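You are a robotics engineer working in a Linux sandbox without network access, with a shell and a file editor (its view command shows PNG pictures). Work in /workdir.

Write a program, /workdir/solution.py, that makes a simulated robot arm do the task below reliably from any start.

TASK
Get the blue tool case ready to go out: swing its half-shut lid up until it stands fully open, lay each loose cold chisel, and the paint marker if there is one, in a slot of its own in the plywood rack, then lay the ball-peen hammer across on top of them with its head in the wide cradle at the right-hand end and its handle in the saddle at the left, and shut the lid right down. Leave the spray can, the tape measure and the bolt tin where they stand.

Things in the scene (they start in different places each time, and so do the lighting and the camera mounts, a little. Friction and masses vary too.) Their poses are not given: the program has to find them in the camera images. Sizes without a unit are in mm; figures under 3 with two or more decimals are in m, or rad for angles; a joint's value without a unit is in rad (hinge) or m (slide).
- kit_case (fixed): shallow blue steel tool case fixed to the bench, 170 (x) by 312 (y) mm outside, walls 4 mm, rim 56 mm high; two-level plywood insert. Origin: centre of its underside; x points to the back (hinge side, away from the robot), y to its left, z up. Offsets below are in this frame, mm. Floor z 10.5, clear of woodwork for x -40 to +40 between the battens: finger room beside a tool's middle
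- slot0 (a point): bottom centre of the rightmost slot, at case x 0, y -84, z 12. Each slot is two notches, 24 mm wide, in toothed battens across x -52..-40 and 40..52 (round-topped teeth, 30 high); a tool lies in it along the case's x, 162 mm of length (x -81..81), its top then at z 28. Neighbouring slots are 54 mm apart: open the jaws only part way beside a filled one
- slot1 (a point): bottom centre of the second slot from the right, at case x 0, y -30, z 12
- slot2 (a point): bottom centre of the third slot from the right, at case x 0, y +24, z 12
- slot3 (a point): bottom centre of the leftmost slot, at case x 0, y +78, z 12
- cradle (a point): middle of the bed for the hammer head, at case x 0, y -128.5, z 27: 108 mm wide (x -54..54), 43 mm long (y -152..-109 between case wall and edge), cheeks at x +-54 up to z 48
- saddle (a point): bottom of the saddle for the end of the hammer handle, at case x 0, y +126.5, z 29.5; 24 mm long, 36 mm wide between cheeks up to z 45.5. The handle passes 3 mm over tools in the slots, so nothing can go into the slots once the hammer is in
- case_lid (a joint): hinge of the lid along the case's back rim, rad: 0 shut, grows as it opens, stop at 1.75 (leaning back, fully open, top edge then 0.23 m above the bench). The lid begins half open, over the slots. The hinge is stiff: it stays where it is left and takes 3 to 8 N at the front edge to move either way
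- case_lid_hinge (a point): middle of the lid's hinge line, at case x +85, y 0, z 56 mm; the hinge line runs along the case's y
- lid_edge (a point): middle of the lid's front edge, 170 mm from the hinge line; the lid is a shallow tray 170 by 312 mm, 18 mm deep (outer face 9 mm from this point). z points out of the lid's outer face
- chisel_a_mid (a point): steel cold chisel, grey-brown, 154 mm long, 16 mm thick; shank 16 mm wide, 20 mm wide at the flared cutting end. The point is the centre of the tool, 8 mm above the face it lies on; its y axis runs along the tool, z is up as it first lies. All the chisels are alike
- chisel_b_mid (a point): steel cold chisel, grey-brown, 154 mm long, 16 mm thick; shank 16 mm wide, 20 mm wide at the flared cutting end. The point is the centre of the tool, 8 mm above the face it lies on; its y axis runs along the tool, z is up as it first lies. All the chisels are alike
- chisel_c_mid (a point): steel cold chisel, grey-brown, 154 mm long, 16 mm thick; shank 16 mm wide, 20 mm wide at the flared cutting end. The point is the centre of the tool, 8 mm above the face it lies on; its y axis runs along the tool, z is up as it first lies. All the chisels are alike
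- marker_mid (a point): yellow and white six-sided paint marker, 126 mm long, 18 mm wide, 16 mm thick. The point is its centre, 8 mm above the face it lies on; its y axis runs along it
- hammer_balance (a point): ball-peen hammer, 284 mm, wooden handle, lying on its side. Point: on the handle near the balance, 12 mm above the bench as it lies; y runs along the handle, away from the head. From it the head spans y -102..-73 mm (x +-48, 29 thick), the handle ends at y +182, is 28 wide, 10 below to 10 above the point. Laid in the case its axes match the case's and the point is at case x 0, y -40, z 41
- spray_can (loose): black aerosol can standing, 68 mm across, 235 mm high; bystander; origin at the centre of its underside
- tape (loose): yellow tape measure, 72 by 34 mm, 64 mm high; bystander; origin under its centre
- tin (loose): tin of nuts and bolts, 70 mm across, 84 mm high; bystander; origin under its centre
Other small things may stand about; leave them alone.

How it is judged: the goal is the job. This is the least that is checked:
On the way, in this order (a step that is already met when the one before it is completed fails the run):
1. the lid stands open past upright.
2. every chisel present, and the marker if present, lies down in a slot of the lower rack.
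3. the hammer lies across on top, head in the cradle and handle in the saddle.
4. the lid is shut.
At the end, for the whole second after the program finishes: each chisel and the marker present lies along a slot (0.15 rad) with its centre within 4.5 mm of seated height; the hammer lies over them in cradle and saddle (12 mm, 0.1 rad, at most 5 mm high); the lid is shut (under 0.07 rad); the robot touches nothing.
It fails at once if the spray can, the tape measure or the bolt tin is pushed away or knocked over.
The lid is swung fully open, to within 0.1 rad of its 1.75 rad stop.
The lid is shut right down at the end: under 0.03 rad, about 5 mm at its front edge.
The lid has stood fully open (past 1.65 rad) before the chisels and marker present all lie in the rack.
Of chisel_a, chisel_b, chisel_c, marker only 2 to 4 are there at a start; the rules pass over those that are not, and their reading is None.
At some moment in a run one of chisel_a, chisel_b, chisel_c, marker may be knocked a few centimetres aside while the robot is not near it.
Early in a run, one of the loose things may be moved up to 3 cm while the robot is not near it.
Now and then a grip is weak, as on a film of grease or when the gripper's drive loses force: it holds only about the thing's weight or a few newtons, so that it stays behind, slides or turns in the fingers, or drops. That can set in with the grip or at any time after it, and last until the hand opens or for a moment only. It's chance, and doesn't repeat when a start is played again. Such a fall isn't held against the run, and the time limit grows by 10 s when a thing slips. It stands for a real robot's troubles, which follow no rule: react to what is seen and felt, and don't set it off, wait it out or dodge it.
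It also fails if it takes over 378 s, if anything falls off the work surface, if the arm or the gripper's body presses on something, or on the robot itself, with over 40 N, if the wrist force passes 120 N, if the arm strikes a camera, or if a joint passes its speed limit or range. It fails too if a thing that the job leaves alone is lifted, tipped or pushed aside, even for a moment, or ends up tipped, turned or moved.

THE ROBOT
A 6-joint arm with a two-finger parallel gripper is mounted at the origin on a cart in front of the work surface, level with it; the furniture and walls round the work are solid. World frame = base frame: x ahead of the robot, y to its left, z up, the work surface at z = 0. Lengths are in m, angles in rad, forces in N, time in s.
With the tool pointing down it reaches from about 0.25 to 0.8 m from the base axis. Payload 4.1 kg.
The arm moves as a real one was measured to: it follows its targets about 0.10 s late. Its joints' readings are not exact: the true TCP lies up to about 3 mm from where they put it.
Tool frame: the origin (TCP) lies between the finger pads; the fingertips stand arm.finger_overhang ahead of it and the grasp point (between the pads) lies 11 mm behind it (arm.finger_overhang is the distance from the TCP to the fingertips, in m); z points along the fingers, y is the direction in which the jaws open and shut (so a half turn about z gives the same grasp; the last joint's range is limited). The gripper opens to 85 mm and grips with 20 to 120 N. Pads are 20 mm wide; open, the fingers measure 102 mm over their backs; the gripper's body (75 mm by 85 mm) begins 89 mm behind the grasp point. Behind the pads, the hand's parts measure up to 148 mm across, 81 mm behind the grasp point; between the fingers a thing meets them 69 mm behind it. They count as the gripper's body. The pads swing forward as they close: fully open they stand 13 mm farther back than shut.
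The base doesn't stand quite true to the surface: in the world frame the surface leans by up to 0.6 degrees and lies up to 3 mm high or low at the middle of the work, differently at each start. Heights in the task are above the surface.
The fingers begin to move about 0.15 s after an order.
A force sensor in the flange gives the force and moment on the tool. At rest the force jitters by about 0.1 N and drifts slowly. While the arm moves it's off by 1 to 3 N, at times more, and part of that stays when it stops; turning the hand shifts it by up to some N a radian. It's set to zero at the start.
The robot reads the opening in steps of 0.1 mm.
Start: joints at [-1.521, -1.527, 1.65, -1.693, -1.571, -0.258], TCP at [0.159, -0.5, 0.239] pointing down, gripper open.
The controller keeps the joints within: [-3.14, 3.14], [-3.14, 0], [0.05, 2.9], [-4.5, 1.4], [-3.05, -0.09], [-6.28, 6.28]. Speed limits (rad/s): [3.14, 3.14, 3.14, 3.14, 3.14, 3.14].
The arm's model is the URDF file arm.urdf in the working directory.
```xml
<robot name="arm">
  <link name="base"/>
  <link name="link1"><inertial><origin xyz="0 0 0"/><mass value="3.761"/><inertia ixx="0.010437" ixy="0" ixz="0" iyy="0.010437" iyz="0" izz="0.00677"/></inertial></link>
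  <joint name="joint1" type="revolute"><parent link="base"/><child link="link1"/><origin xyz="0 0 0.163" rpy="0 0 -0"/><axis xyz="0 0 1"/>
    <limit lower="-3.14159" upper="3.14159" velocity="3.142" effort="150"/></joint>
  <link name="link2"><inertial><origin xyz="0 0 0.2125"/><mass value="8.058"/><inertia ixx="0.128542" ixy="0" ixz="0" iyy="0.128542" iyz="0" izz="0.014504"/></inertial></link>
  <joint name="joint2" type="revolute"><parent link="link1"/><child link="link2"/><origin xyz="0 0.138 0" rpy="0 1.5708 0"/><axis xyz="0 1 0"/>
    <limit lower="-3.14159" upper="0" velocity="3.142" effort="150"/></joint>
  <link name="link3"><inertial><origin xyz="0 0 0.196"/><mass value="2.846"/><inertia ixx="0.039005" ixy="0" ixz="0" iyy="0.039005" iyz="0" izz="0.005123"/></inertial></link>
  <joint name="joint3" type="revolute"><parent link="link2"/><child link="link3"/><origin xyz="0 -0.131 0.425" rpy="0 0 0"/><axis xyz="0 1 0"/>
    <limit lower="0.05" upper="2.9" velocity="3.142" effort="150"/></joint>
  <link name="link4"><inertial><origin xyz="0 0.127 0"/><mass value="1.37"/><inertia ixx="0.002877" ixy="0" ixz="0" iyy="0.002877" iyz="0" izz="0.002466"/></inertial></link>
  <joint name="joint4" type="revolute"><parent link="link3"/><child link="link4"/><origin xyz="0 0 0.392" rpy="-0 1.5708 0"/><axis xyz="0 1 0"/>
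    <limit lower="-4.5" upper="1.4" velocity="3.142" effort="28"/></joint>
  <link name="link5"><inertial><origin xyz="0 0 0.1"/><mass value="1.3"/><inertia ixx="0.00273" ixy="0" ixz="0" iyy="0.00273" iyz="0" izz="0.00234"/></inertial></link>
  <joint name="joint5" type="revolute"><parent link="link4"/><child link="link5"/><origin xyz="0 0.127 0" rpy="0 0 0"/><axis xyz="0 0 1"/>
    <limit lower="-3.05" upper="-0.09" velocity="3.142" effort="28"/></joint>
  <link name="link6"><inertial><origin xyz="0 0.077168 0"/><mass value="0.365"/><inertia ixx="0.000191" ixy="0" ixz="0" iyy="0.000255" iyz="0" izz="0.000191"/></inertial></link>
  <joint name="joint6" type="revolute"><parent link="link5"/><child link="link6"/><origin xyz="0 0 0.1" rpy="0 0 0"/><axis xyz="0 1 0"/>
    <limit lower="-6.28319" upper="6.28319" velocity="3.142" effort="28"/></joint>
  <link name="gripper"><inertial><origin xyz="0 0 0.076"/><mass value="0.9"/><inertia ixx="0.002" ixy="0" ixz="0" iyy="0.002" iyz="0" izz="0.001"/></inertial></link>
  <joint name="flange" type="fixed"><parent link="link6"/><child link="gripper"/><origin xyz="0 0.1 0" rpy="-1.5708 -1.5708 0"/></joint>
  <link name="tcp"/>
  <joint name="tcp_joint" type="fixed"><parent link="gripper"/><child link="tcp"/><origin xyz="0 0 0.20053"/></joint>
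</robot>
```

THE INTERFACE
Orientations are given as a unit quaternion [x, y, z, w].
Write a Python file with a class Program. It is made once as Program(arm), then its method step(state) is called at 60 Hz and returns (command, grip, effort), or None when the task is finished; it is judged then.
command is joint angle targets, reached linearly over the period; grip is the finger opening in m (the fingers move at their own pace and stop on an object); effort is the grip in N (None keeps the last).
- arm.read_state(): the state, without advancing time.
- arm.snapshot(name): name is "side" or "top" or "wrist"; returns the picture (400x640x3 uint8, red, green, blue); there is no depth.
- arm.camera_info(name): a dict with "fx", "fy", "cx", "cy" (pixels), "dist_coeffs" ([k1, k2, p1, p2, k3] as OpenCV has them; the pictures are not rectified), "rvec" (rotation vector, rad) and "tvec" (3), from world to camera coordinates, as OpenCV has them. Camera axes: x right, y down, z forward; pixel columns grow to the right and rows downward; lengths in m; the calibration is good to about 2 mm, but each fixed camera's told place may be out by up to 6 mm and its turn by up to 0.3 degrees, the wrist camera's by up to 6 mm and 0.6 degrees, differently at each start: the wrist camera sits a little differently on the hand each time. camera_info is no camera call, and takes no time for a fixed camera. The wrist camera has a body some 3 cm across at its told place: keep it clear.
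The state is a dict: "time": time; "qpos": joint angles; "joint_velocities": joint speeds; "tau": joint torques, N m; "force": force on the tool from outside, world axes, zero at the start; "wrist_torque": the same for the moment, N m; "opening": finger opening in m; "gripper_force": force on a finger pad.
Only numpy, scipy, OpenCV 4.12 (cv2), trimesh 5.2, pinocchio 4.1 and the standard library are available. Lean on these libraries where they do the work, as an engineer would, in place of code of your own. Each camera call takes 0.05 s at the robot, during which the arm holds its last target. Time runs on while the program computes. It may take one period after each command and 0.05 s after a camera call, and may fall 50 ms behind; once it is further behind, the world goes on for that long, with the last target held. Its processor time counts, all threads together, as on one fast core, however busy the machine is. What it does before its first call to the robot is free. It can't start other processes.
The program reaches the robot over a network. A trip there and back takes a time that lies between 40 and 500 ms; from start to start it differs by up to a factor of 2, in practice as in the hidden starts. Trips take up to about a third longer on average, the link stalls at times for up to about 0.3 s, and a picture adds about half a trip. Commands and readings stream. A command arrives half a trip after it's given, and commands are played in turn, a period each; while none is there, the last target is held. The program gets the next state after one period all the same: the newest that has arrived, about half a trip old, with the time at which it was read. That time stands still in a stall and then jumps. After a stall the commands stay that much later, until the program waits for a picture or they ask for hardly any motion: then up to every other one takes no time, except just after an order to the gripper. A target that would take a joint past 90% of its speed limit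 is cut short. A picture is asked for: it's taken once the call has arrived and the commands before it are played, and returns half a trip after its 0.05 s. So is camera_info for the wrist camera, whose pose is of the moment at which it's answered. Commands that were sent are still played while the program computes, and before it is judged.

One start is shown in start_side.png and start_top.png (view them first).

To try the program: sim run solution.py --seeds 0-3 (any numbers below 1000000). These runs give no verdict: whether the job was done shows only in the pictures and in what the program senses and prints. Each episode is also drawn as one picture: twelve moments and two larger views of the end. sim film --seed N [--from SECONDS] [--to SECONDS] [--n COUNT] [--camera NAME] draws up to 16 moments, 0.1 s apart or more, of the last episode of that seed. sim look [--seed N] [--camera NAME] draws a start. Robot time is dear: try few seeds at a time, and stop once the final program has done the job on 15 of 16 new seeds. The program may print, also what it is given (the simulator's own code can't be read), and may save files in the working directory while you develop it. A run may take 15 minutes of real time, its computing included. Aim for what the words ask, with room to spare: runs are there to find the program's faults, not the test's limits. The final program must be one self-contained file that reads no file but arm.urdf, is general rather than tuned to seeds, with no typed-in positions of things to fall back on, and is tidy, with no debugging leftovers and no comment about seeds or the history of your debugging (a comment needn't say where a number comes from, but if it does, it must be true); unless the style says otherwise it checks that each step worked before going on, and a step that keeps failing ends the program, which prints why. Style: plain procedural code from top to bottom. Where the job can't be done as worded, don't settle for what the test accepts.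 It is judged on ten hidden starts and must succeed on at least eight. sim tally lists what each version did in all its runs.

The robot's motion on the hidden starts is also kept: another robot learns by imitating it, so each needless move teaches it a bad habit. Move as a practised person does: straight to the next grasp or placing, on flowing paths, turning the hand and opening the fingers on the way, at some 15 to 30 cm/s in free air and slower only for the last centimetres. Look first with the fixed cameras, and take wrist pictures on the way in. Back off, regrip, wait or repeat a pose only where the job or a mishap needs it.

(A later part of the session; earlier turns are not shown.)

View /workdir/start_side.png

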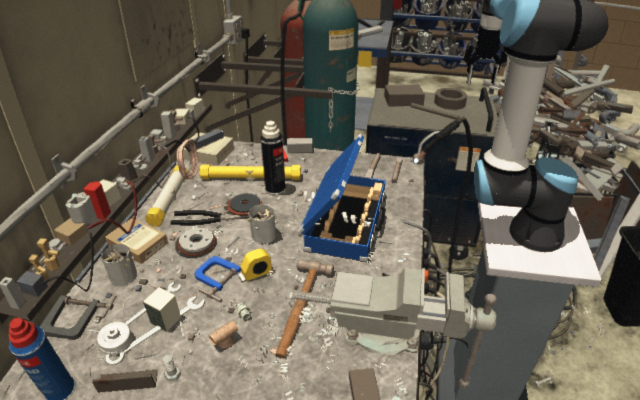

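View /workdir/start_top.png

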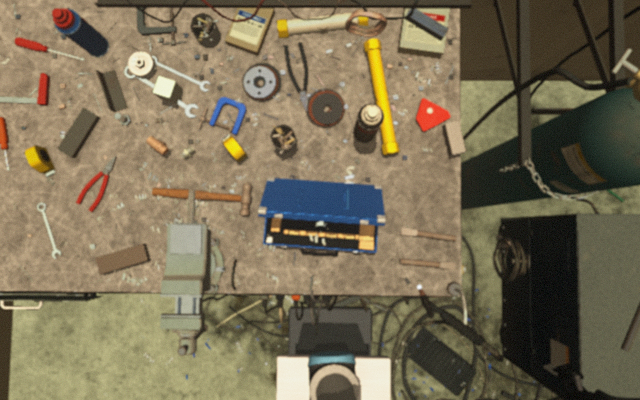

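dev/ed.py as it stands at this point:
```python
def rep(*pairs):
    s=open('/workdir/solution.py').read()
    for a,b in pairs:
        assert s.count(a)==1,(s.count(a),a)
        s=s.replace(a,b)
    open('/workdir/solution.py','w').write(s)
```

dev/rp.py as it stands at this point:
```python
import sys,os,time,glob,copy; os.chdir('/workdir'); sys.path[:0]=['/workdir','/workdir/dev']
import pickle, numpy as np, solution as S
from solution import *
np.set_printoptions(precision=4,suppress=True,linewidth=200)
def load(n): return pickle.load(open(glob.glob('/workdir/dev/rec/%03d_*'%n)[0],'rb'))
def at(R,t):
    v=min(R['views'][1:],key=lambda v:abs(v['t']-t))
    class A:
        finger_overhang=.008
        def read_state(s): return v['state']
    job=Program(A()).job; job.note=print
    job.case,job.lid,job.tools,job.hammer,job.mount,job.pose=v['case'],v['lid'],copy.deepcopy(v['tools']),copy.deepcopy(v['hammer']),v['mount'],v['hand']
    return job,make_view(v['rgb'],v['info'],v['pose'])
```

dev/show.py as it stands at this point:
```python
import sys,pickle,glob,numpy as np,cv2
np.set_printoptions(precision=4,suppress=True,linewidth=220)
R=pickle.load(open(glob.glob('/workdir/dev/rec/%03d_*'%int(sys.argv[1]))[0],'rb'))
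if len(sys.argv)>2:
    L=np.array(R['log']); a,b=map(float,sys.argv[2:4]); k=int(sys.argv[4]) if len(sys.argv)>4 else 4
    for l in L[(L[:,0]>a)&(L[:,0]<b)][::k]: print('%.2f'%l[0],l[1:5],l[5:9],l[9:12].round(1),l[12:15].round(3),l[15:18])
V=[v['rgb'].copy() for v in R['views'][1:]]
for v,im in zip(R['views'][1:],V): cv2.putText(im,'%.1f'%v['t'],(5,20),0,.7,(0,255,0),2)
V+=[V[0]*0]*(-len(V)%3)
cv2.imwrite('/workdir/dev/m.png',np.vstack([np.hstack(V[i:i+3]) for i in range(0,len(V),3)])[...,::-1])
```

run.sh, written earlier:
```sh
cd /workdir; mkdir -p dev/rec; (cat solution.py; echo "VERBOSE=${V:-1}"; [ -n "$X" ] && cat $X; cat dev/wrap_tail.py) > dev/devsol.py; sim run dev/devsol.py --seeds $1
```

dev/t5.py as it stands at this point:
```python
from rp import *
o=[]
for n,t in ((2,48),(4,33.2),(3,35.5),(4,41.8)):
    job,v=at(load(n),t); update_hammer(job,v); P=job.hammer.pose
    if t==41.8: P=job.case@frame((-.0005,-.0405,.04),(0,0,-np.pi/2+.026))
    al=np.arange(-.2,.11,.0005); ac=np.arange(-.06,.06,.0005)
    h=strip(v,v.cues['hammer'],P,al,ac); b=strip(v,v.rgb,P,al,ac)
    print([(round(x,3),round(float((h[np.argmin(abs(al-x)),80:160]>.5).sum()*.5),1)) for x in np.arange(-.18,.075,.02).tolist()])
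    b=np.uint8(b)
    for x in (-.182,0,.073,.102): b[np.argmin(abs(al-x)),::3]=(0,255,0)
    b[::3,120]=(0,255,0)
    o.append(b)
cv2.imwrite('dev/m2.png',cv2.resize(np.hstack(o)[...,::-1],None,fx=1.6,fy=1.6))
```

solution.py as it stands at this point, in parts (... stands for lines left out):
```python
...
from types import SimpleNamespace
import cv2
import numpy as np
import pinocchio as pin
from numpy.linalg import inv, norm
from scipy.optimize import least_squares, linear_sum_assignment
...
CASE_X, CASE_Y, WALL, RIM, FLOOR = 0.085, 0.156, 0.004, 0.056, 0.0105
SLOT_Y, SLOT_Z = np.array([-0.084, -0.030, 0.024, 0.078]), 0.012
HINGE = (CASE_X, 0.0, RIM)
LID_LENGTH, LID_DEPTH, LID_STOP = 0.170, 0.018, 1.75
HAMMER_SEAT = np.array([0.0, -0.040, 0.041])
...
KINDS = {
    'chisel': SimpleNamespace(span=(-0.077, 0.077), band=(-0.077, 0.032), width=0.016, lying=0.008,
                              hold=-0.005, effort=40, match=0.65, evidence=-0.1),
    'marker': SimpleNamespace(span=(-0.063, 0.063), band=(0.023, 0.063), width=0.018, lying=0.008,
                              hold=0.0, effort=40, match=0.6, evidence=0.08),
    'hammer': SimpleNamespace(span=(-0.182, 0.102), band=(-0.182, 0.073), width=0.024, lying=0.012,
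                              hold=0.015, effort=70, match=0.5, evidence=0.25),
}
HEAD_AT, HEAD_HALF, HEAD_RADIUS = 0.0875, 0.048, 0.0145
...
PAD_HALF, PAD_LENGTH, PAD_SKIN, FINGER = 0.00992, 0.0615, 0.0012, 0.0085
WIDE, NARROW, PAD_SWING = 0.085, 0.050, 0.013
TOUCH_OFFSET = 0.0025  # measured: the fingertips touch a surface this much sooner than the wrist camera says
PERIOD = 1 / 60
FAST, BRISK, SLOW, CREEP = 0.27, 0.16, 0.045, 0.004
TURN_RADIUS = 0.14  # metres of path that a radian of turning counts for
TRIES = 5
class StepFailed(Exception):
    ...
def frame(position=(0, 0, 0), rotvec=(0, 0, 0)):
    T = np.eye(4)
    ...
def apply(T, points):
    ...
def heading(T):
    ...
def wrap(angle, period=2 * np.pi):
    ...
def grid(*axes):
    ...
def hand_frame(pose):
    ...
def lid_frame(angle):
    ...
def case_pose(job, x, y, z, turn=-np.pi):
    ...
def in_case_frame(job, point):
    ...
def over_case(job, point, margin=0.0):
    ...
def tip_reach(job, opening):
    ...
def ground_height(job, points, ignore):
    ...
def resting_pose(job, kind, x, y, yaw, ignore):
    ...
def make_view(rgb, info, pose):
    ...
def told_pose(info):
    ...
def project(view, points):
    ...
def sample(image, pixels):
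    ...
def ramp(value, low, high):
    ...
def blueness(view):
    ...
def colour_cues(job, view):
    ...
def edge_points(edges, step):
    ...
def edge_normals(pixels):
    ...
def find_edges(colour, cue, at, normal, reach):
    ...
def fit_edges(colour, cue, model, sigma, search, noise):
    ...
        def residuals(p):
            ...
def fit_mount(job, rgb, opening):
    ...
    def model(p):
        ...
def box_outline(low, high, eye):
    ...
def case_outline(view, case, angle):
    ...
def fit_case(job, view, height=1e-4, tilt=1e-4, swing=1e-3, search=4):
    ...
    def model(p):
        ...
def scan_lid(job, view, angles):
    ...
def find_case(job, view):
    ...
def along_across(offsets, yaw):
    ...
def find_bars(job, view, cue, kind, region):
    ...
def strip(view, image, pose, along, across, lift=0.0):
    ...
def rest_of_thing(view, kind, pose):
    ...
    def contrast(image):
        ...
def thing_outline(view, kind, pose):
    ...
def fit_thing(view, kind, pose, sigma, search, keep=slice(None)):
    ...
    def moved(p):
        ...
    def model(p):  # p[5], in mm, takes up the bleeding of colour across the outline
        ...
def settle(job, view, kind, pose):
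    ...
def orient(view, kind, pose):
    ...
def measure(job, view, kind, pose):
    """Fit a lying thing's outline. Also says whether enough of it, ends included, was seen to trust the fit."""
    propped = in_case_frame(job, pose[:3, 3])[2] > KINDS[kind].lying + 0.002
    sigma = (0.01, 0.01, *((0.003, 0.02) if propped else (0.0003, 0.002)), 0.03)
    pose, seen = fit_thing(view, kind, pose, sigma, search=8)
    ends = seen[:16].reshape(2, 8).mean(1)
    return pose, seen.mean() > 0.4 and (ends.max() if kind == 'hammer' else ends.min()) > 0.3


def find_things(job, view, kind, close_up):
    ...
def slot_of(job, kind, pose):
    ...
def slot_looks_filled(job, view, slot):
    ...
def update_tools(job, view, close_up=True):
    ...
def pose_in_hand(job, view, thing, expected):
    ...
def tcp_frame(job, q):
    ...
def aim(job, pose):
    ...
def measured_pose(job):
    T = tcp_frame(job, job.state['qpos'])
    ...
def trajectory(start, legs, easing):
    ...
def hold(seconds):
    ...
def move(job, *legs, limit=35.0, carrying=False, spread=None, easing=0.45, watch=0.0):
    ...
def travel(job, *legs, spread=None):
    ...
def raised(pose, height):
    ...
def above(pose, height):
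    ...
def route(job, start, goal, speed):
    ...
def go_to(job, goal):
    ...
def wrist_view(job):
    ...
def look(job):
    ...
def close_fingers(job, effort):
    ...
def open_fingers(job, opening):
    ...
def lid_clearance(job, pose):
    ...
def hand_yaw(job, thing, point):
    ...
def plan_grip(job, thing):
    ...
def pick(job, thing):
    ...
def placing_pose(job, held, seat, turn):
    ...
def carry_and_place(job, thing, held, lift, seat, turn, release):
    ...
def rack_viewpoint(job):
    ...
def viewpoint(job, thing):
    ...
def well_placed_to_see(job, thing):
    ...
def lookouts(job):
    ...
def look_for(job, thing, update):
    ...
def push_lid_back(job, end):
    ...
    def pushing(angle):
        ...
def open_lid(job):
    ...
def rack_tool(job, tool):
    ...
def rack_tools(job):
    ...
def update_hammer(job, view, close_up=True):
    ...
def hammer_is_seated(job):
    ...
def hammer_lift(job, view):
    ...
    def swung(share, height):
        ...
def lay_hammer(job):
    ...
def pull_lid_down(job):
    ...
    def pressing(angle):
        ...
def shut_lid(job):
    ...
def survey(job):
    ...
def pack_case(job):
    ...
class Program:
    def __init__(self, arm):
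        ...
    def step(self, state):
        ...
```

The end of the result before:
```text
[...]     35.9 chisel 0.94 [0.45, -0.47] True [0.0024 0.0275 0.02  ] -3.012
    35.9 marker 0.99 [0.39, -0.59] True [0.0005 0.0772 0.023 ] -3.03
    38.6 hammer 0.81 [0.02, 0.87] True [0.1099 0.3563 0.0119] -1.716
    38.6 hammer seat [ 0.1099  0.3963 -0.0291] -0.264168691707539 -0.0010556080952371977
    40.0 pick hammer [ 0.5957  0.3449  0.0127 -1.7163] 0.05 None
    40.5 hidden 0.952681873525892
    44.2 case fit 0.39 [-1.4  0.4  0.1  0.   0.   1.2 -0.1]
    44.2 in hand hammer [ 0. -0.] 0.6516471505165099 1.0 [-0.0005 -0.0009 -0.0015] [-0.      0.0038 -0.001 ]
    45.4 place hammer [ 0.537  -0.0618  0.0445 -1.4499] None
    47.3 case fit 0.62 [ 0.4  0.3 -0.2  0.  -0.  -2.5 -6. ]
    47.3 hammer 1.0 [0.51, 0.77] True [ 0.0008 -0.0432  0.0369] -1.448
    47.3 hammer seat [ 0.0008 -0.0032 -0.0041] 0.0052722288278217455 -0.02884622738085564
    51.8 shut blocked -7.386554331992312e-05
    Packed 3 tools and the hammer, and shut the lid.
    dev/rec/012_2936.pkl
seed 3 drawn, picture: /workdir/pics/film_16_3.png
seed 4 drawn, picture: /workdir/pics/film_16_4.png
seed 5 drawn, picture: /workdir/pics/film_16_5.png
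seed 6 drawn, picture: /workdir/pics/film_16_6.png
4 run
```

```bash
cd /workdir/dev; python3 - <<'E'
from ed import rep
rep(("(0.003, 0.02) if propped","(0.001, 0.008) if propped"))
E
cat > drop.py <<'E'
_P0=Program
_cp=carry_and_place
_ST={'n':0,'trig':None,'until':0}
def carry_and_place(job,thing,*a,**k):
    rng=np.random.default_rng(int(abs(job.case[0,3])*1e3)+_ST['n']*7+SALT); _ST['n']+=1
    first=not hasattr(thing,'_dropped'); thing._dropped=True
    if first and (thing.kind=='hammer')==HAMMER or first and BOTH:
        _ST['trig']=(thing.kind,rng.uniform(-0.26,-0.04) if thing.kind!='hammer' else rng.uniform(-0.04,0.3))
    r=yield from _cp(job,thing,*a,**k); _ST['trig']=None
    return r
class Program(_P0):
    def step(s,st):
        r=_P0.step(s,st); j=s.job
        if _ST['trig'] and r:
            y=in_case_frame(j,j.pose)[1]; k,t=_ST['trig']
            if j.pose[2]>0.07 and (y>t if k!='hammer' else y<t):
                _ST['trig']=None; _ST['until']=11; print('%.1f INJECT'%st['time'],k,round(t,3))
        if _ST['until']>0 and r:
            _ST['until']-=1; r=(r[0],0.03,r[2])
        return r
E
(echo "SALT=0;HAMMER=False;BOTH=True"; cat drop.py) > d1.py; X=dev/d1.py bash run.sh 7-9 | grep -v " 0.0 \|case fit"
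```

```text
seed 7: ran (94.27 s, 2.93 s of it while the program computed)
  peaks (forces smoothed over 0.04 s; joint_speed as a share of its limit): {'wrist_N': 102.25, 'joint_speed': 0.57}
  printed:
    7.2 lid 1.7366296311125125 [ 0.5236  0.0092 -0.0018] [ 0.005  -0.0093 -0.099 ]
    9.4 chisel 0.94 [-0.35, 0.33] True [ 0.0906 -0.2699  0.0081] -1.433
    9.4 chisel 0.92 [0.24, -0.14] True [-0.079  -0.29    0.0082] 1.394
    9.4 chisel 0.74 [0.1, 0.14] False [-0.0005 -0.303   0.008 ] -1.551
    9.4 marker 0.99 [0.23, 0.37] True [ 0.1694 -0.266   0.008 ] -1.471
    10.8 pick chisel [ 0.4153 -0.2765  0.0089 -1.7475] 0.05 None
    12.5 place chisel [ 0.4208 -0.2624  0.0961 -1.8297] dropped
    The chisel was dropped on the way; looking for it again.
    13.4 chisel 0.94 [-0.49, 0.36] True [ 0.0905 -0.2699  0.0081] -1.433
    13.4 chisel 0.93 [0.24, -0.13] True [-0.0792 -0.2897  0.0082] 1.393
    13.4 chisel 0.74 [0.11, 0.09] False [-0.006  -0.2583  0.008 ] 1.591
    13.4 marker 0.98 [0.2, 0.36] True [ 0.1694 -0.2661  0.008 ] -1.473
    14.9 pick chisel [ 0.4152 -0.2762  0.0089 -1.7482] 0.05 None
    18.0 in hand chisel [0.  0.1] 0.8750587606430054 1.0 [ 0.0002  0.     -0.0005] [0.     0.0747 0.0001]
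    19.4 place chisel [ 0.5143 -0.0195  0.0236 -3.2415] None
    22.4 chisel 0.96 [-0.34, 0.41] True [ 0.0915 -0.2712  0.0081] -1.433
    22.4 chisel 0.9 [0.02, 0.41] True [-0.0019 -0.2869  0.0082] -1.549
    22.4 marker 0.98 [-0.03, 0.37] True [ 0.1701 -0.2674  0.008 ] -1.475
    23.8 pick chisel [ 0.4924 -0.2704  0.0098 -1.5491] 0.05 None
    25.4 INJECT chisel -0.181
    26.3 place chisel [ 0.5244 -0.0138  0.0945 -2.979 ] dropped
    The chisel was dropped on the way; looking for it again.
    27.4 chisel 0.95 [-0.09, 0.0] True [ 0.0955 -0.2719  0.008 ] -1.435
    27.4 chisel 0.88 [-0.06, 0.45] True [ 0.0002 -0.0304  0.0206] -0.099
    27.4 chisel 0.87 [0.17, 0.05] True [ 0.0079 -0.0789  0.0353] 0.696
    27.4 marker 0.96 [-2.1, 0.35] False [ 0.1739 -0.2669  0.008 ] -1.475
    29.2 pick chisel [ 0.5196 -0.073   0.0381 -2.4455] 0.05 None
    31.5 in hand chisel [-0.002  0.5  ] 0.8229660592079163 0.9736842105263158 [-0.0054  0.0002 -0.    ] [-0.0001  0.5579 -0.0004]
    32.6 place chisel [ 0.5238  0.0341  0.0407 -3.241 ] blocked
    The chisel was blocked on the way; looking for it again.
    34.4 chisel 0.95 [-0.05, 0.0] True [ 0.0954 -0.2718  0.008 ] -1.434
    34.4 chisel 0.88 [-0.06, 0.45] True [ 0.0002 -0.0305  0.0208] -0.101
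    34.4 chisel 0.88 [0.45, -0.53] True [-0.0395  0.029   0.0477] 2.956
    34.4 marker 0.96 [-2.12, 0.34] False [ 0.1737 -0.2668  0.008 ] -1.473
    36.0 pick chisel [ 0.4915  0.0412  0.0492 -3.3267] 0.05 None
    37.8 in hand chisel [-0.002  0.1  ] 0.9535040245056153 1.0 [-0.0023 -0.0001  0.    ] [-0.      0.0939 -0.    ]
    39.2 place chisel [ 0.5272  0.0336  0.0238 -3.2401] None
    42.4 chisel 0.92 [-0.06, 0.4] True [ 0.0908 -0.2725  0.0081] -1.434
    42.4 marker 0.97 [-0.09, 0.4] True [ 0.1692 -0.2686  0.008 ] -1.465
    43.8 pick chisel [ 0.5865 -0.2651  0.0111 -1.4336] 0.05 None
    46.0 INJECT chisel -0.116
    46.9 place chisel [ 0.5346  0.0647  0.0957 -3.1336] dropped
    The chisel was dropped on the way; looking for it again.
    48.1 chisel 0.96 [0.45, -0.54] True [-0.0029  0.0236  0.0206] 3.044
    48.1 chisel 0.86 [0.36, -0.42] True [ 0.0131 -0.067   0.0349] -2.473
    48.1 chisel 0.82 [-0.02, 0.13] True [-0.0029 -0.0336  0.0188] -0.088
    48.1 marker 0.96 [-2.14, 0.35] False [ 0.1735 -0.2669  0.008 ] -1.469
    49.9 pick chisel [ 0.5339 -0.0555  0.0381 -2.4728] 0.05 None
    52.2 in hand chisel [ 0.002 -0.   ] 0.9778676710128783 1.0 [0.0021 0.0001 0.    ] [-0.      0.0011  0.    ]
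    53.7 place chisel [ 0.5389  0.0872  0.0266 -3.2418] None
    57.4 marker 0.96 [-0.1, 0.36] True [ 0.1697 -0.2694  0.008 ] -1.462
    58.7 pick marker [ 0.6661 -0.2747  0.0116 -1.4618] 0.05 None
    60.5 INJECT marker -0.224
    61.6 place marker [ 0.5157 -0.0728  0.0951 -3.2467] dropped
    The marker was dropped on the way; looking for it again.
    63.0 chisel 0.95 [0.45, -0.5] True [-0.0029  0.0235  0.0211] 3.043
    63.0 chisel 0.94 [0.45, 0.16] True [0.0018 0.0785 0.0209] 3.043
    63.0 chisel 0.86 [-0.04, 0.15] True [-0.003  -0.0336  0.0194] -0.088
    63.0 marker 0.97 [0.28, -0.05] True [ 0.0153 -0.2145  0.008 ] -2.706
    64.9 chisel 0.97 [-0.01, 0.14] False [-0.0118 -0.0603  0.0501] 0.041
    64.9 marker 1.0 [0.38, -0.07] True [ 0.0117 -0.2142  0.008 ] -2.68
    66.3 pick marker [ 0.5143 -0.2044  0.0105 -2.68  ] 0.05 None
    68.6 in hand marker [ 0. -0.] 0.9999999999999999 1.0 [ 0.0003 -0.     -0.0001] [ 0.      0.0081 -0.0001]
    70.0 place marker [ 0.5142 -0.0738  0.0238 -3.2417] None
    72.0 chisel 0.95 [0.45, -0.52] True [-0.0029  0.0235  0.0209] 3.043
    72.0 chisel 0.94 [0.45, 0.02] True [0.0018 0.0784 0.0213] 3.043
    72.0 chisel 0.87 [-0.02, 0.15] True [-0.003  -0.0335  0.0193] -0.088
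    72.0 marker 0.95 [0.4, -0.56] True [-0.     -0.0839  0.0203] 3.04
    74.6 hammer 0.98 [0.01, 0.88] True [0.0557 0.3343 0.0119] -1.759
    74.6 hammer seat [ 0.0557  0.3743 -0.0291] -0.08899670665062409 -0.001081661561062616
    75.9 pick hammer [ 0.6093  0.322   0.0133 -1.7585] 0.05 None
    76.4 hidden 0.1026637383869716
    78.6 INJECT hammer 0.044
    79.6 place hammer [ 0.518  -0.0453  0.091  -1.6696] dropped
    The hammer was dropped on the way; looking for it again.
    80.8 hammer 0.94 [0.22, 0.92] True [0.0064 0.0039 0.0494] -1.673
    80.8 hammer seat [0.0064 0.0439 0.0084] -0.0037448332342515656 -0.11912961151362723
    82.3 pick hammer [ 0.5277 -0.0015  0.0468 -1.6725] 0.05 None
    84.2 in hand hammer [ 0. -0.] 0.6614604592323302 1.0 [-0.0013 -0.0006 -0.0002] [ 0.      0.0168 -0.0001]
    85.5 place hammer [ 0.517  -0.046   0.0411 -1.6685] None
    87.5 hammer 0.99 [0.27, 0.77] True [ 0.0007 -0.0415  0.0396] -1.668
    87.5 hammer seat [ 0.0007 -0.0015 -0.0014] 0.0013097548068188303 -0.013630881697771395
    91.9 shut blocked -0.0001889401697793558
    Packed 4 tools and the hammer, and shut the lid.
    dev/rec/015_3022.pkl
seed 8: ran (39.21 s, 1.3 s of it while the program computed)
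  peaks (forces smoothed over 0.04 s; joint_speed as a share of its limit): {'wrist_N': 5.69, 'joint_speed': 0.53}
  printed:
    7.5 lid 1.7365111574874907 [ 0.5329  0.0015 -0.0027] [-0.0045 -0.0014 -0.07  ]
    9.7 chisel 0.92 [-0.02, 0.27] True [-0.0883 -0.287   0.0082] -1.576
    9.7 chisel 0.86 [0.22, -0.03] True [ 0.1528 -0.2664  0.0082] 1.66
    9.7 marker 0.64 [0.4, 0.0] False [ 0.2036 -0.1792  0.008 ] 1.34
    11.0 pick chisel [ 0.4247 -0.2736  0.0114 -1.5765] 0.05 None
    12.7 INJECT chisel -0.224
    13.5 place chisel [ 0.5156 -0.0731  0.0934 -2.9152] dropped
    The chisel was dropped on the way; looking for it again.
    14.9 chisel 0.76 [0.04, -0.02] True [-0.0553 -0.2307  0.0082] -2.869
    14.9 chisel 0.72 [-0.13, 0.0] False [ 0.1647 -0.3146  0.008 ] -1.487
    16.8 chisel 0.93 [0.3, -0.04] True [-0.0588 -0.23    0.0081] -2.866
    18.1 pick chisel [ 0.4629 -0.2219  0.0114 -2.8663] 0.05 None
    20.9 in hand chisel [ 0. -0.] 0.9793453216552733 1.0 [-0.0001 -0.0003  0.0001] [ 0.      0.0004 -0.    ]
    22.4 place chisel [ 0.5352 -0.0282  0.0231 -3.2115] None
    25.6 chisel 0.92 [0.29, 0.01] True [ 0.1534 -0.2695  0.0082] 1.657
    26.9 pick chisel [ 0.667  -0.2822  0.0122 -1.4842] 0.05 None
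    29.5 INJECT chisel -0.092
    30.3 place chisel [ 0.529   0.0293  0.0945 -3.2259] dropped
    The chisel was dropped on the way; looking for it again.
    31.4 chisel 0.92 [-0.42, 0.14] True [ 0.0082 -0.0568  0.0312] 0.379
    31.4 chisel 0.83 [0.4, -0.43] False [-0.0053 -0.0264  0.0405] 3.078
    32.8 chisel 0.91 [-0.36, 0.1] True [ 0.0085 -0.0569  0.0305] 0.378
    32.8 chisel 0.85 [0.45, -0.44] False [ 0.0002 -0.027   0.0198] 3.09
    37.7 chisel 0.81 [-0.28, -0.35] False [-0.0248 -0.0814  0.0416] -2.52
    Giving up: cannot find the chisel.
    dev/rec/013_3023.pkl
seed 9: ran (61.81 s, 1.96 s of it while the program computed)
  peaks (forces smoothed over 0.04 s; joint_speed as a share of its limit): {'wrist_N': 42.49, 'joint_speed': 0.59}
  printed:
    7.9 lid 1.7375922237092618 [ 0.5361 -0.0094 -0.0027] [-0.0062  0.0024  0.1082]
    10.0 chisel 0.94 [0.04, 0.41] True [ 0.0916 -0.2717  0.0082] -1.709
    10.0 chisel 0.9 [-0.28, 0.38] True [-0.0606 -0.2525  0.0082] -1.745
    11.3 pick chisel [ 0.504  -0.262   0.012  -1.7453] 0.05 None
    12.7 INJECT chisel -0.215
    13.7 place chisel [ 0.5429 -0.0465  0.0941 -2.9874] dropped
    The chisel was dropped on the way; looking for it again.
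    15.0 chisel 0.96 [-0.18, 0.0] False [ 0.0956 -0.2742  0.008 ] -1.714
    15.0 chisel 0.95 [0.39, 0.03] True [-0.036  -0.2225  0.0081] -2.888
    17.0 chisel 0.95 [0.36, 0.0] True [-0.0393 -0.2211  0.0081] -2.885
    18.4 pick chisel [ 0.5259 -0.2315  0.0119 -2.885 ] 0.05 None
    21.1 in hand chisel [-0.002  0.2  ] 0.7459387073516847 1.0 [-0.001  -0.0005 -0.0008] [-0.     0.201 -0.   ]
    22.6 place chisel [ 0.5439 -0.038   0.0261 -3.0333] None
    25.7 chisel 0.94 [0.01, 0.37] True [ 0.0911 -0.2743  0.0082] -1.712
    25.7 marker 0.83 [-0.52, -0.41] False [ 0.1631 -0.1773  0.008 ] 0.186
    27.1 pick chisel [ 0.6566 -0.2663  0.0122 -1.7121] 0.05 None
    28.8 INJECT chisel -0.244
    29.6 place chisel [ 0.5511 -0.0726  0.0929 -2.6601] dropped
    The chisel was dropped on the way; looking for it again.
    31.0 chisel 0.96 [0.29, 0.11] True [ 0.0003 -0.0307  0.0203] -3.034
    31.0 chisel 0.79 [0.1, -0.35] False [-0.0081 -0.2327  0.008 ] -2.301
    32.5 chisel 0.96 [0.15, 0.05] True [ 0.0004 -0.0307  0.0196] -3.036
    32.5 chisel 0.83 [0.32, -0.33] True [ 0.0037 -0.2222  0.008 ] -2.296
    34.7 chisel 0.94 [0.32, -0.1] True [-0.     -0.2203  0.0081] -2.288
    36.0 pick chisel [ 0.5637 -0.2243  0.0119 -2.2876] 0.05 None
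    39.0 in hand chisel [-0.002  0.1  ] 0.5693060741424562 0.7222222222222222 [-0.0014  0.0001 -0.0004] [0.     0.1069 0.    ]
    40.4 place chisel [ 0.5379  0.0161  0.0231 -3.0334] None
    42.5 chisel 0.97 [0.32, 0.1] True [ 0.0002 -0.0307  0.0202] -3.033
    42.5 chisel 0.96 [0.35, -0.49] True [-0.0004  0.0238  0.0211] -3.03
    45.4 hammer 0.92 [0.37, 0.86] True [0.1177 0.3512 0.0119] -1.461
    45.4 hammer seat [ 0.1177  0.3912 -0.0291] 0.0012977631660149314 -0.0008024363229997848
    46.7 pick hammer [ 0.6171  0.338   0.008  -1.4613] 0.05 None
    47.3 hidden 0.46721890994480675
    49.3 INJECT hammer 0.185
    50.2 place hammer [ 0.5409 -0.0371  0.0953 -1.47  ] dropped
    The hammer was dropped on the way; looking for it again.
    51.5 hammer 0.73 [0.12, 0.55] False [0.0088 0.0819 0.053 ] -1.421
    53.4 hammer 0.88 [0.02, 0.81] True [0.0065 0.1164 0.0603] -1.454
    55.3 hammer 0.75 [0.09, 0.58] False [0.0086 0.0826 0.053 ] -1.46
    57.5 hammer 0.95 [0.19, 0.03] True [0.0003 0.2671 0.0379] 1.782
    Giving up: cannot find the hammer.
    dev/rec/014_3024.pkl
seed 7 drawn, picture: /workdir/pics/film_19_7.png
seed 8 drawn, picture: /workdir/pics/film_19_8.png
seed 9 drawn, picture: /workdir/pics/film_19_9.png
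3 run
```

```bash
cd /workdir/dev; cat > sel.py <<'E'
from rp import *
o=[]
for a in sys.argv[1:]:
    n,t=a.split(':'); job,v=at(load(int(n)),float(t)); im=np.uint8(v.rgb).copy(); cv2.putText(im,a,(5,20),0,.7,(0,255,0),2); o.append(im)
o+=[o[0]*0]*(-len(o)%3)
cv2.imwrite('dev/m.png',np.vstack([np.hstack(o[i:i+3]) for i in range(0,len(o),3)])[...,::-1])
E
python3 sel.py 15:27.4 15:31.5 15:34.4 15:48.1 15:80.8 13:31.4 13:32.8 13:35 14:21.1 14:31 14:39 14:51.5 14:53.4 14:55.3 14:57.5; python3 -c "
from rp import *
for n in (15,14):
  L=np.array(load(n)['log']); f=norm(L[:,9:12],axis=1); 
  for i in np.where(f>35)[0][::4]: print(n,L[i].round(3))
"
```

View /workdir/dev/m.png

```text
15 [32.475  0.524  0.034  0.029 -3.241  0.524  0.034  0.04  -3.241 -7.643 -1.097 40.615  0.309  2.165  0.008  0.     0.013 44.256]
15 [ 32.542   0.524   0.034   0.033  -3.241   0.526   0.034   0.039  -3.241 -12.646  -0.748  70.135   0.455   3.544  -0.014   0.      0.013  48.291]
15 [ 32.608   0.524   0.034   0.041  -3.241   0.528   0.033   0.038  -3.241 -15.509   0.216  95.831   0.77    4.194  -0.023   0.      0.013  51.915]
15 [ 32.675   0.524   0.034   0.041  -3.241   0.529   0.033   0.037  -3.241 -15.525   2.583 105.019   1.409   4.163  -0.097   0.027   0.013  54.399]
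15 [32.742  0.524  0.034  0.041 -3.241  0.529  0.033  0.038 -3.241 15.652 -3.593 33.693 -0.296 -5.261 -0.051  0.027  0.013 46.08 ]
14 [ 22.517   0.544  -0.038   0.024  -3.033   0.545  -0.038   0.026  -3.033 -13.52    0.524  33.606   0.745   2.929  -0.05    0.      0.012  44.895]
14 [ 22.575   0.544  -0.038   0.026  -3.033   0.545  -0.038   0.026  -3.033 -15.871   0.96   39.416   0.904   3.634  -0.05    0.      0.012  45.415]
14 [ 22.633   0.544  -0.038   0.026  -3.033   0.545  -0.038   0.026  -3.033 -16.42    1.316  40.694   0.914   3.79   -0.055   0.027   0.012  45.507]
14 [ 22.683   0.544  -0.038   0.026  -3.033   0.545  -0.038   0.026  -3.033 -16.465   0.876  40.327   0.914   3.791  -0.056   0.027   0.012  45.492]
```

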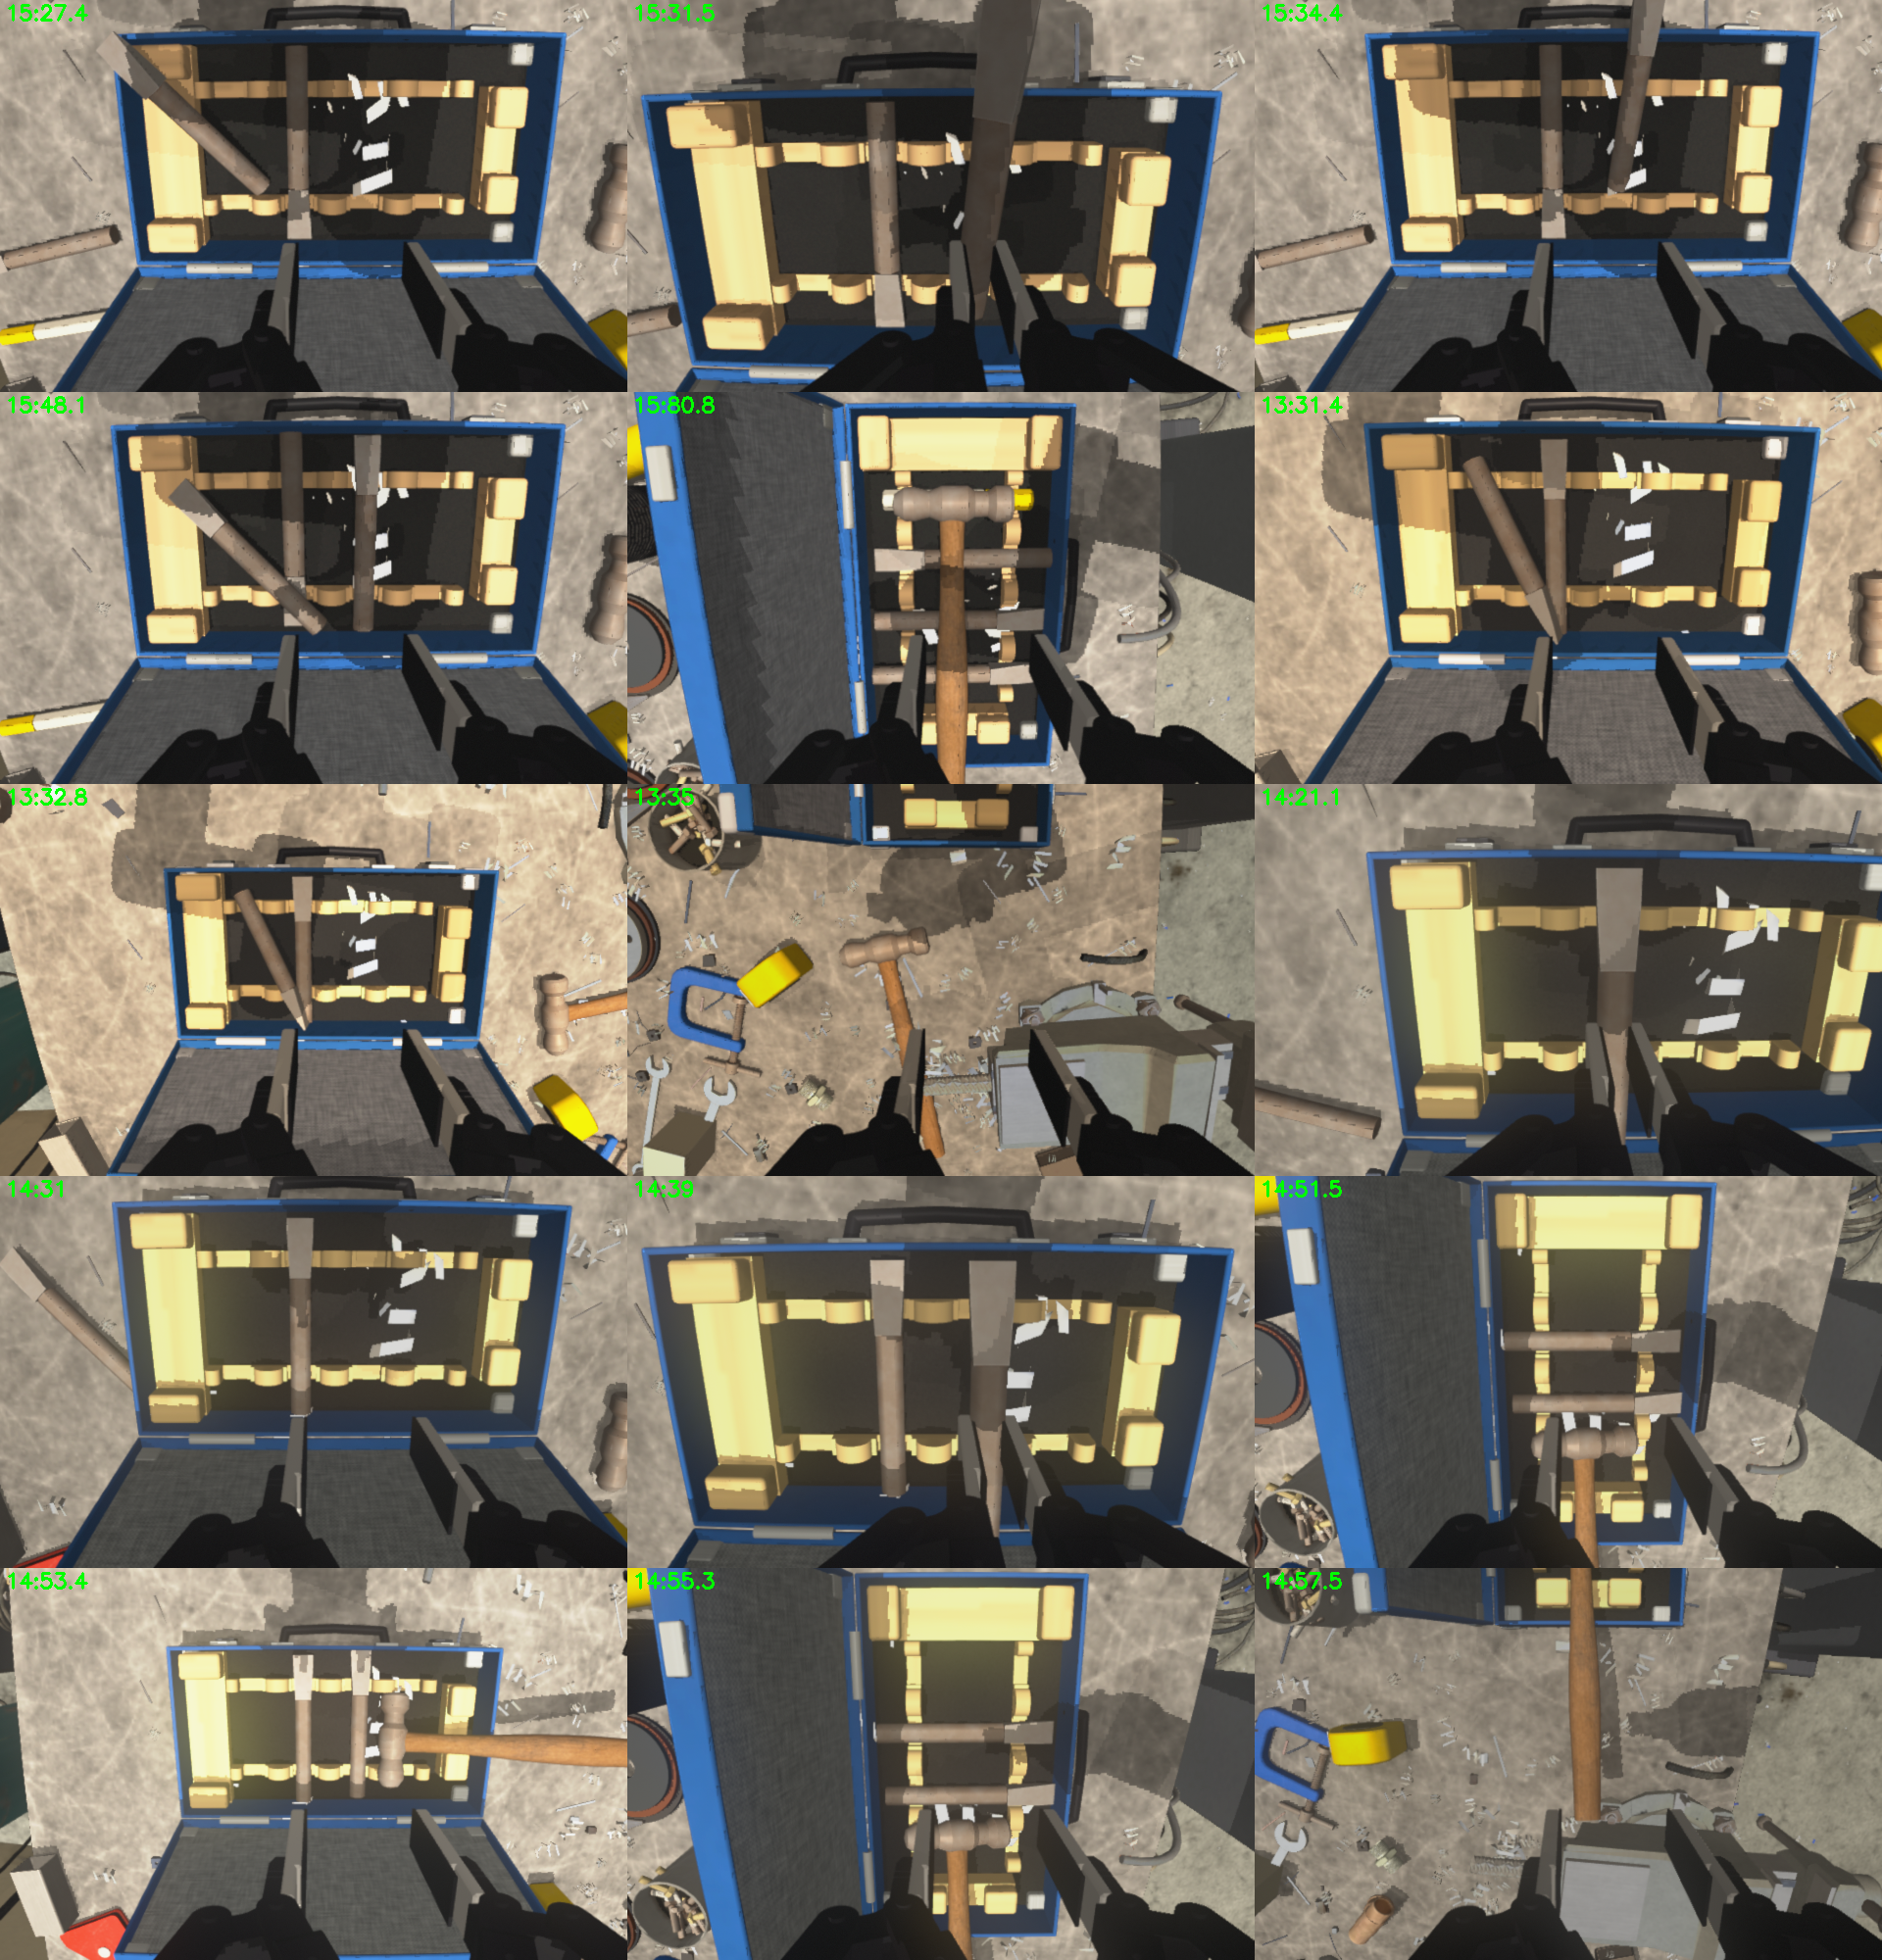

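```bash
cd /workdir/dev; python3 show.py 14 18.6 20.2 5 | cut -c1-170; cat > t5.py <<'E'
from rp import *
o=[]
for n,t in ((14,21.1),(14,39),(15,18),(9,33.5),(10,23.3),(15,31.5),(15,37.8),(3,25.8)):
    job,v=at(load(n),t); c=colour_cues(job,v)
    o.append(np.vstack([np.uint8(v.rgb)[40:340,260:480]]+[np.uint8(c[k]*255)[40:340,260:480,None].repeat(3,2) for k in ('chisel','not_grey')]))
cv2.imwrite('dev/m2.png',np.hstack(o)[...,::-1])
E
python3 t5.py
```

View /workdir/dev/m2.png

```text
18.62 [ 0.5259 -0.2315  0.0119 -2.885 ] [ 0.5258 -0.2315  0.012  -2.8851] [-2.8 -1.5 -0.3] [ 0.015 -0.016 -0.054] [0.     0.0501 0.    ]
18.69 [ 0.5259 -0.2315  0.0119 -2.885 ] [ 0.5259 -0.2315  0.0119 -2.885 ] [-3.1 -1.5 -0.2] [ 0.019 -0.016 -0.05 ] [0.     0.0501 0.    ]
18.77 [ 0.5259 -0.2315  0.0119 -2.885 ] [ 0.5259 -0.2315  0.0119 -2.885 ] [-3.  -1.5 -0.3] [ 0.012 -0.027 -0.045] [0.     0.0452 0.    ]
18.87 [ 0.5259 -0.2315  0.0119 -2.885 ] [ 0.5259 -0.2315  0.0119 -2.885 ] [-2.8 -1.5 -0.5] [ 0.012 -0.021 -0.057] [0.     0.0316 0.    ]
18.95 [ 0.5259 -0.2315  0.0119 -2.885 ] [ 0.5259 -0.2315  0.0119 -2.885 ] [-2.9 -1.5 -0.2] [ 0.012 -0.022 -0.051] [0.     0.0191 0.    ]
19.02 [ 0.5259 -0.2315  0.0119 -2.885 ] [ 0.5261 -0.2317  0.0122 -2.885 ] [-3.4 -1.3  2.6] [ 0.077  0.05  -0.047] [ 0.      0.0125 42.3898]
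19.11 [ 0.5259 -0.2315  0.012  -2.885 ] [ 0.5261 -0.2317  0.0122 -2.885 ] [-3.1 -1.2  2.8] [ 0.06   0.036 -0.04 ] [ 0.      0.0125 42.4137]
19.20 [ 0.5259 -0.2315  0.0127 -2.885 ] [ 0.5261 -0.2317  0.0122 -2.885 ] [-3.3 -1.3  3. ] [ 0.054  0.041 -0.045] [ 0.      0.0125 42.4138]
19.25 [ 0.5259 -0.2315  0.0164 -2.885 ] [ 0.5261 -0.2317  0.0122 -2.885 ] [-3.2 -2.   2.6] [ 0.063  0.033 -0.043] [ 0.      0.0125 42.414 ]
19.36 [ 0.5259 -0.2315  0.0261 -2.885 ] [ 0.5261 -0.2317  0.0122 -2.885 ] [-3.1 -1.5  2.9] [ 0.059  0.034 -0.044] [ 0.      0.0125 42.4125]
19.43 [ 0.5259 -0.2315  0.0428 -2.885 ] [ 0.5261 -0.2317  0.0122 -2.885 ] [-2.4 -1.9  0.9] [-0.075 -0.185 -0.04 ] [ 0.      0.0125 42.2812]
19.52 [ 0.526  -0.2305  0.0629 -2.8859] [ 0.5258 -0.2314  0.0125 -2.885 ] [-2.8 -1.9 -3.6] [ 0.023  0.001 -0.052] [ 0.      0.0125 41.9069]
19.60 [ 0.5266 -0.2244  0.0794 -2.8905] [ 0.5256 -0.2313  0.0152 -2.885 ] [-3.5 -1.9 -4.4] [ 0.009 -0.023 -0.063] [ 0.      0.0125 41.8995]
19.70 [ 0.5279 -0.2103  0.088  -2.9014] [ 0.5254 -0.2312  0.0256 -2.8851] [-2.8 -1.6 -5.3] [ 0.005 -0.022 -0.056] [ 0.      0.0125 41.893 ]
19.78 [ 0.5299 -0.19    0.0905 -2.917 ] [ 0.5255 -0.2312  0.0413 -2.8851] [-2.7 -1.3 -3.2] [-0.028 -0.009 -0.056] [ 0.      0.0125 41.901 ]
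19.87 [ 0.532  -0.1678  0.0912 -2.934 ] [ 0.526  -0.2301  0.0604 -2.8865] [-3.6 -2.2 -2.4] [-0.165  0.001 -0.057] [ 0.      0.0125 41.9166]
19.93 [ 0.5342 -0.1456  0.0918 -2.9511] [ 0.5265 -0.2267  0.0725 -2.8896] [-3.3 -3.6 -1.8] [-0.255  0.011 -0.053] [ 0.      0.0125 41.9257]
20.02 [ 0.5363 -0.1233  0.0923 -2.9682] [ 0.5278 -0.2142  0.0849 -2.8997] [-2.8 -3.8 -2. ] [-0.233  0.004 -0.067] [ 0.      0.0125 41.9292]
20.12 [ 0.5385 -0.101   0.0929 -2.9854] [ 0.5299 -0.1916  0.0898 -2.9166] [-2.7 -2.2 -3.1] [-0.072 -0.004 -0.066] [ 0.      0.0125 41.9212]
```

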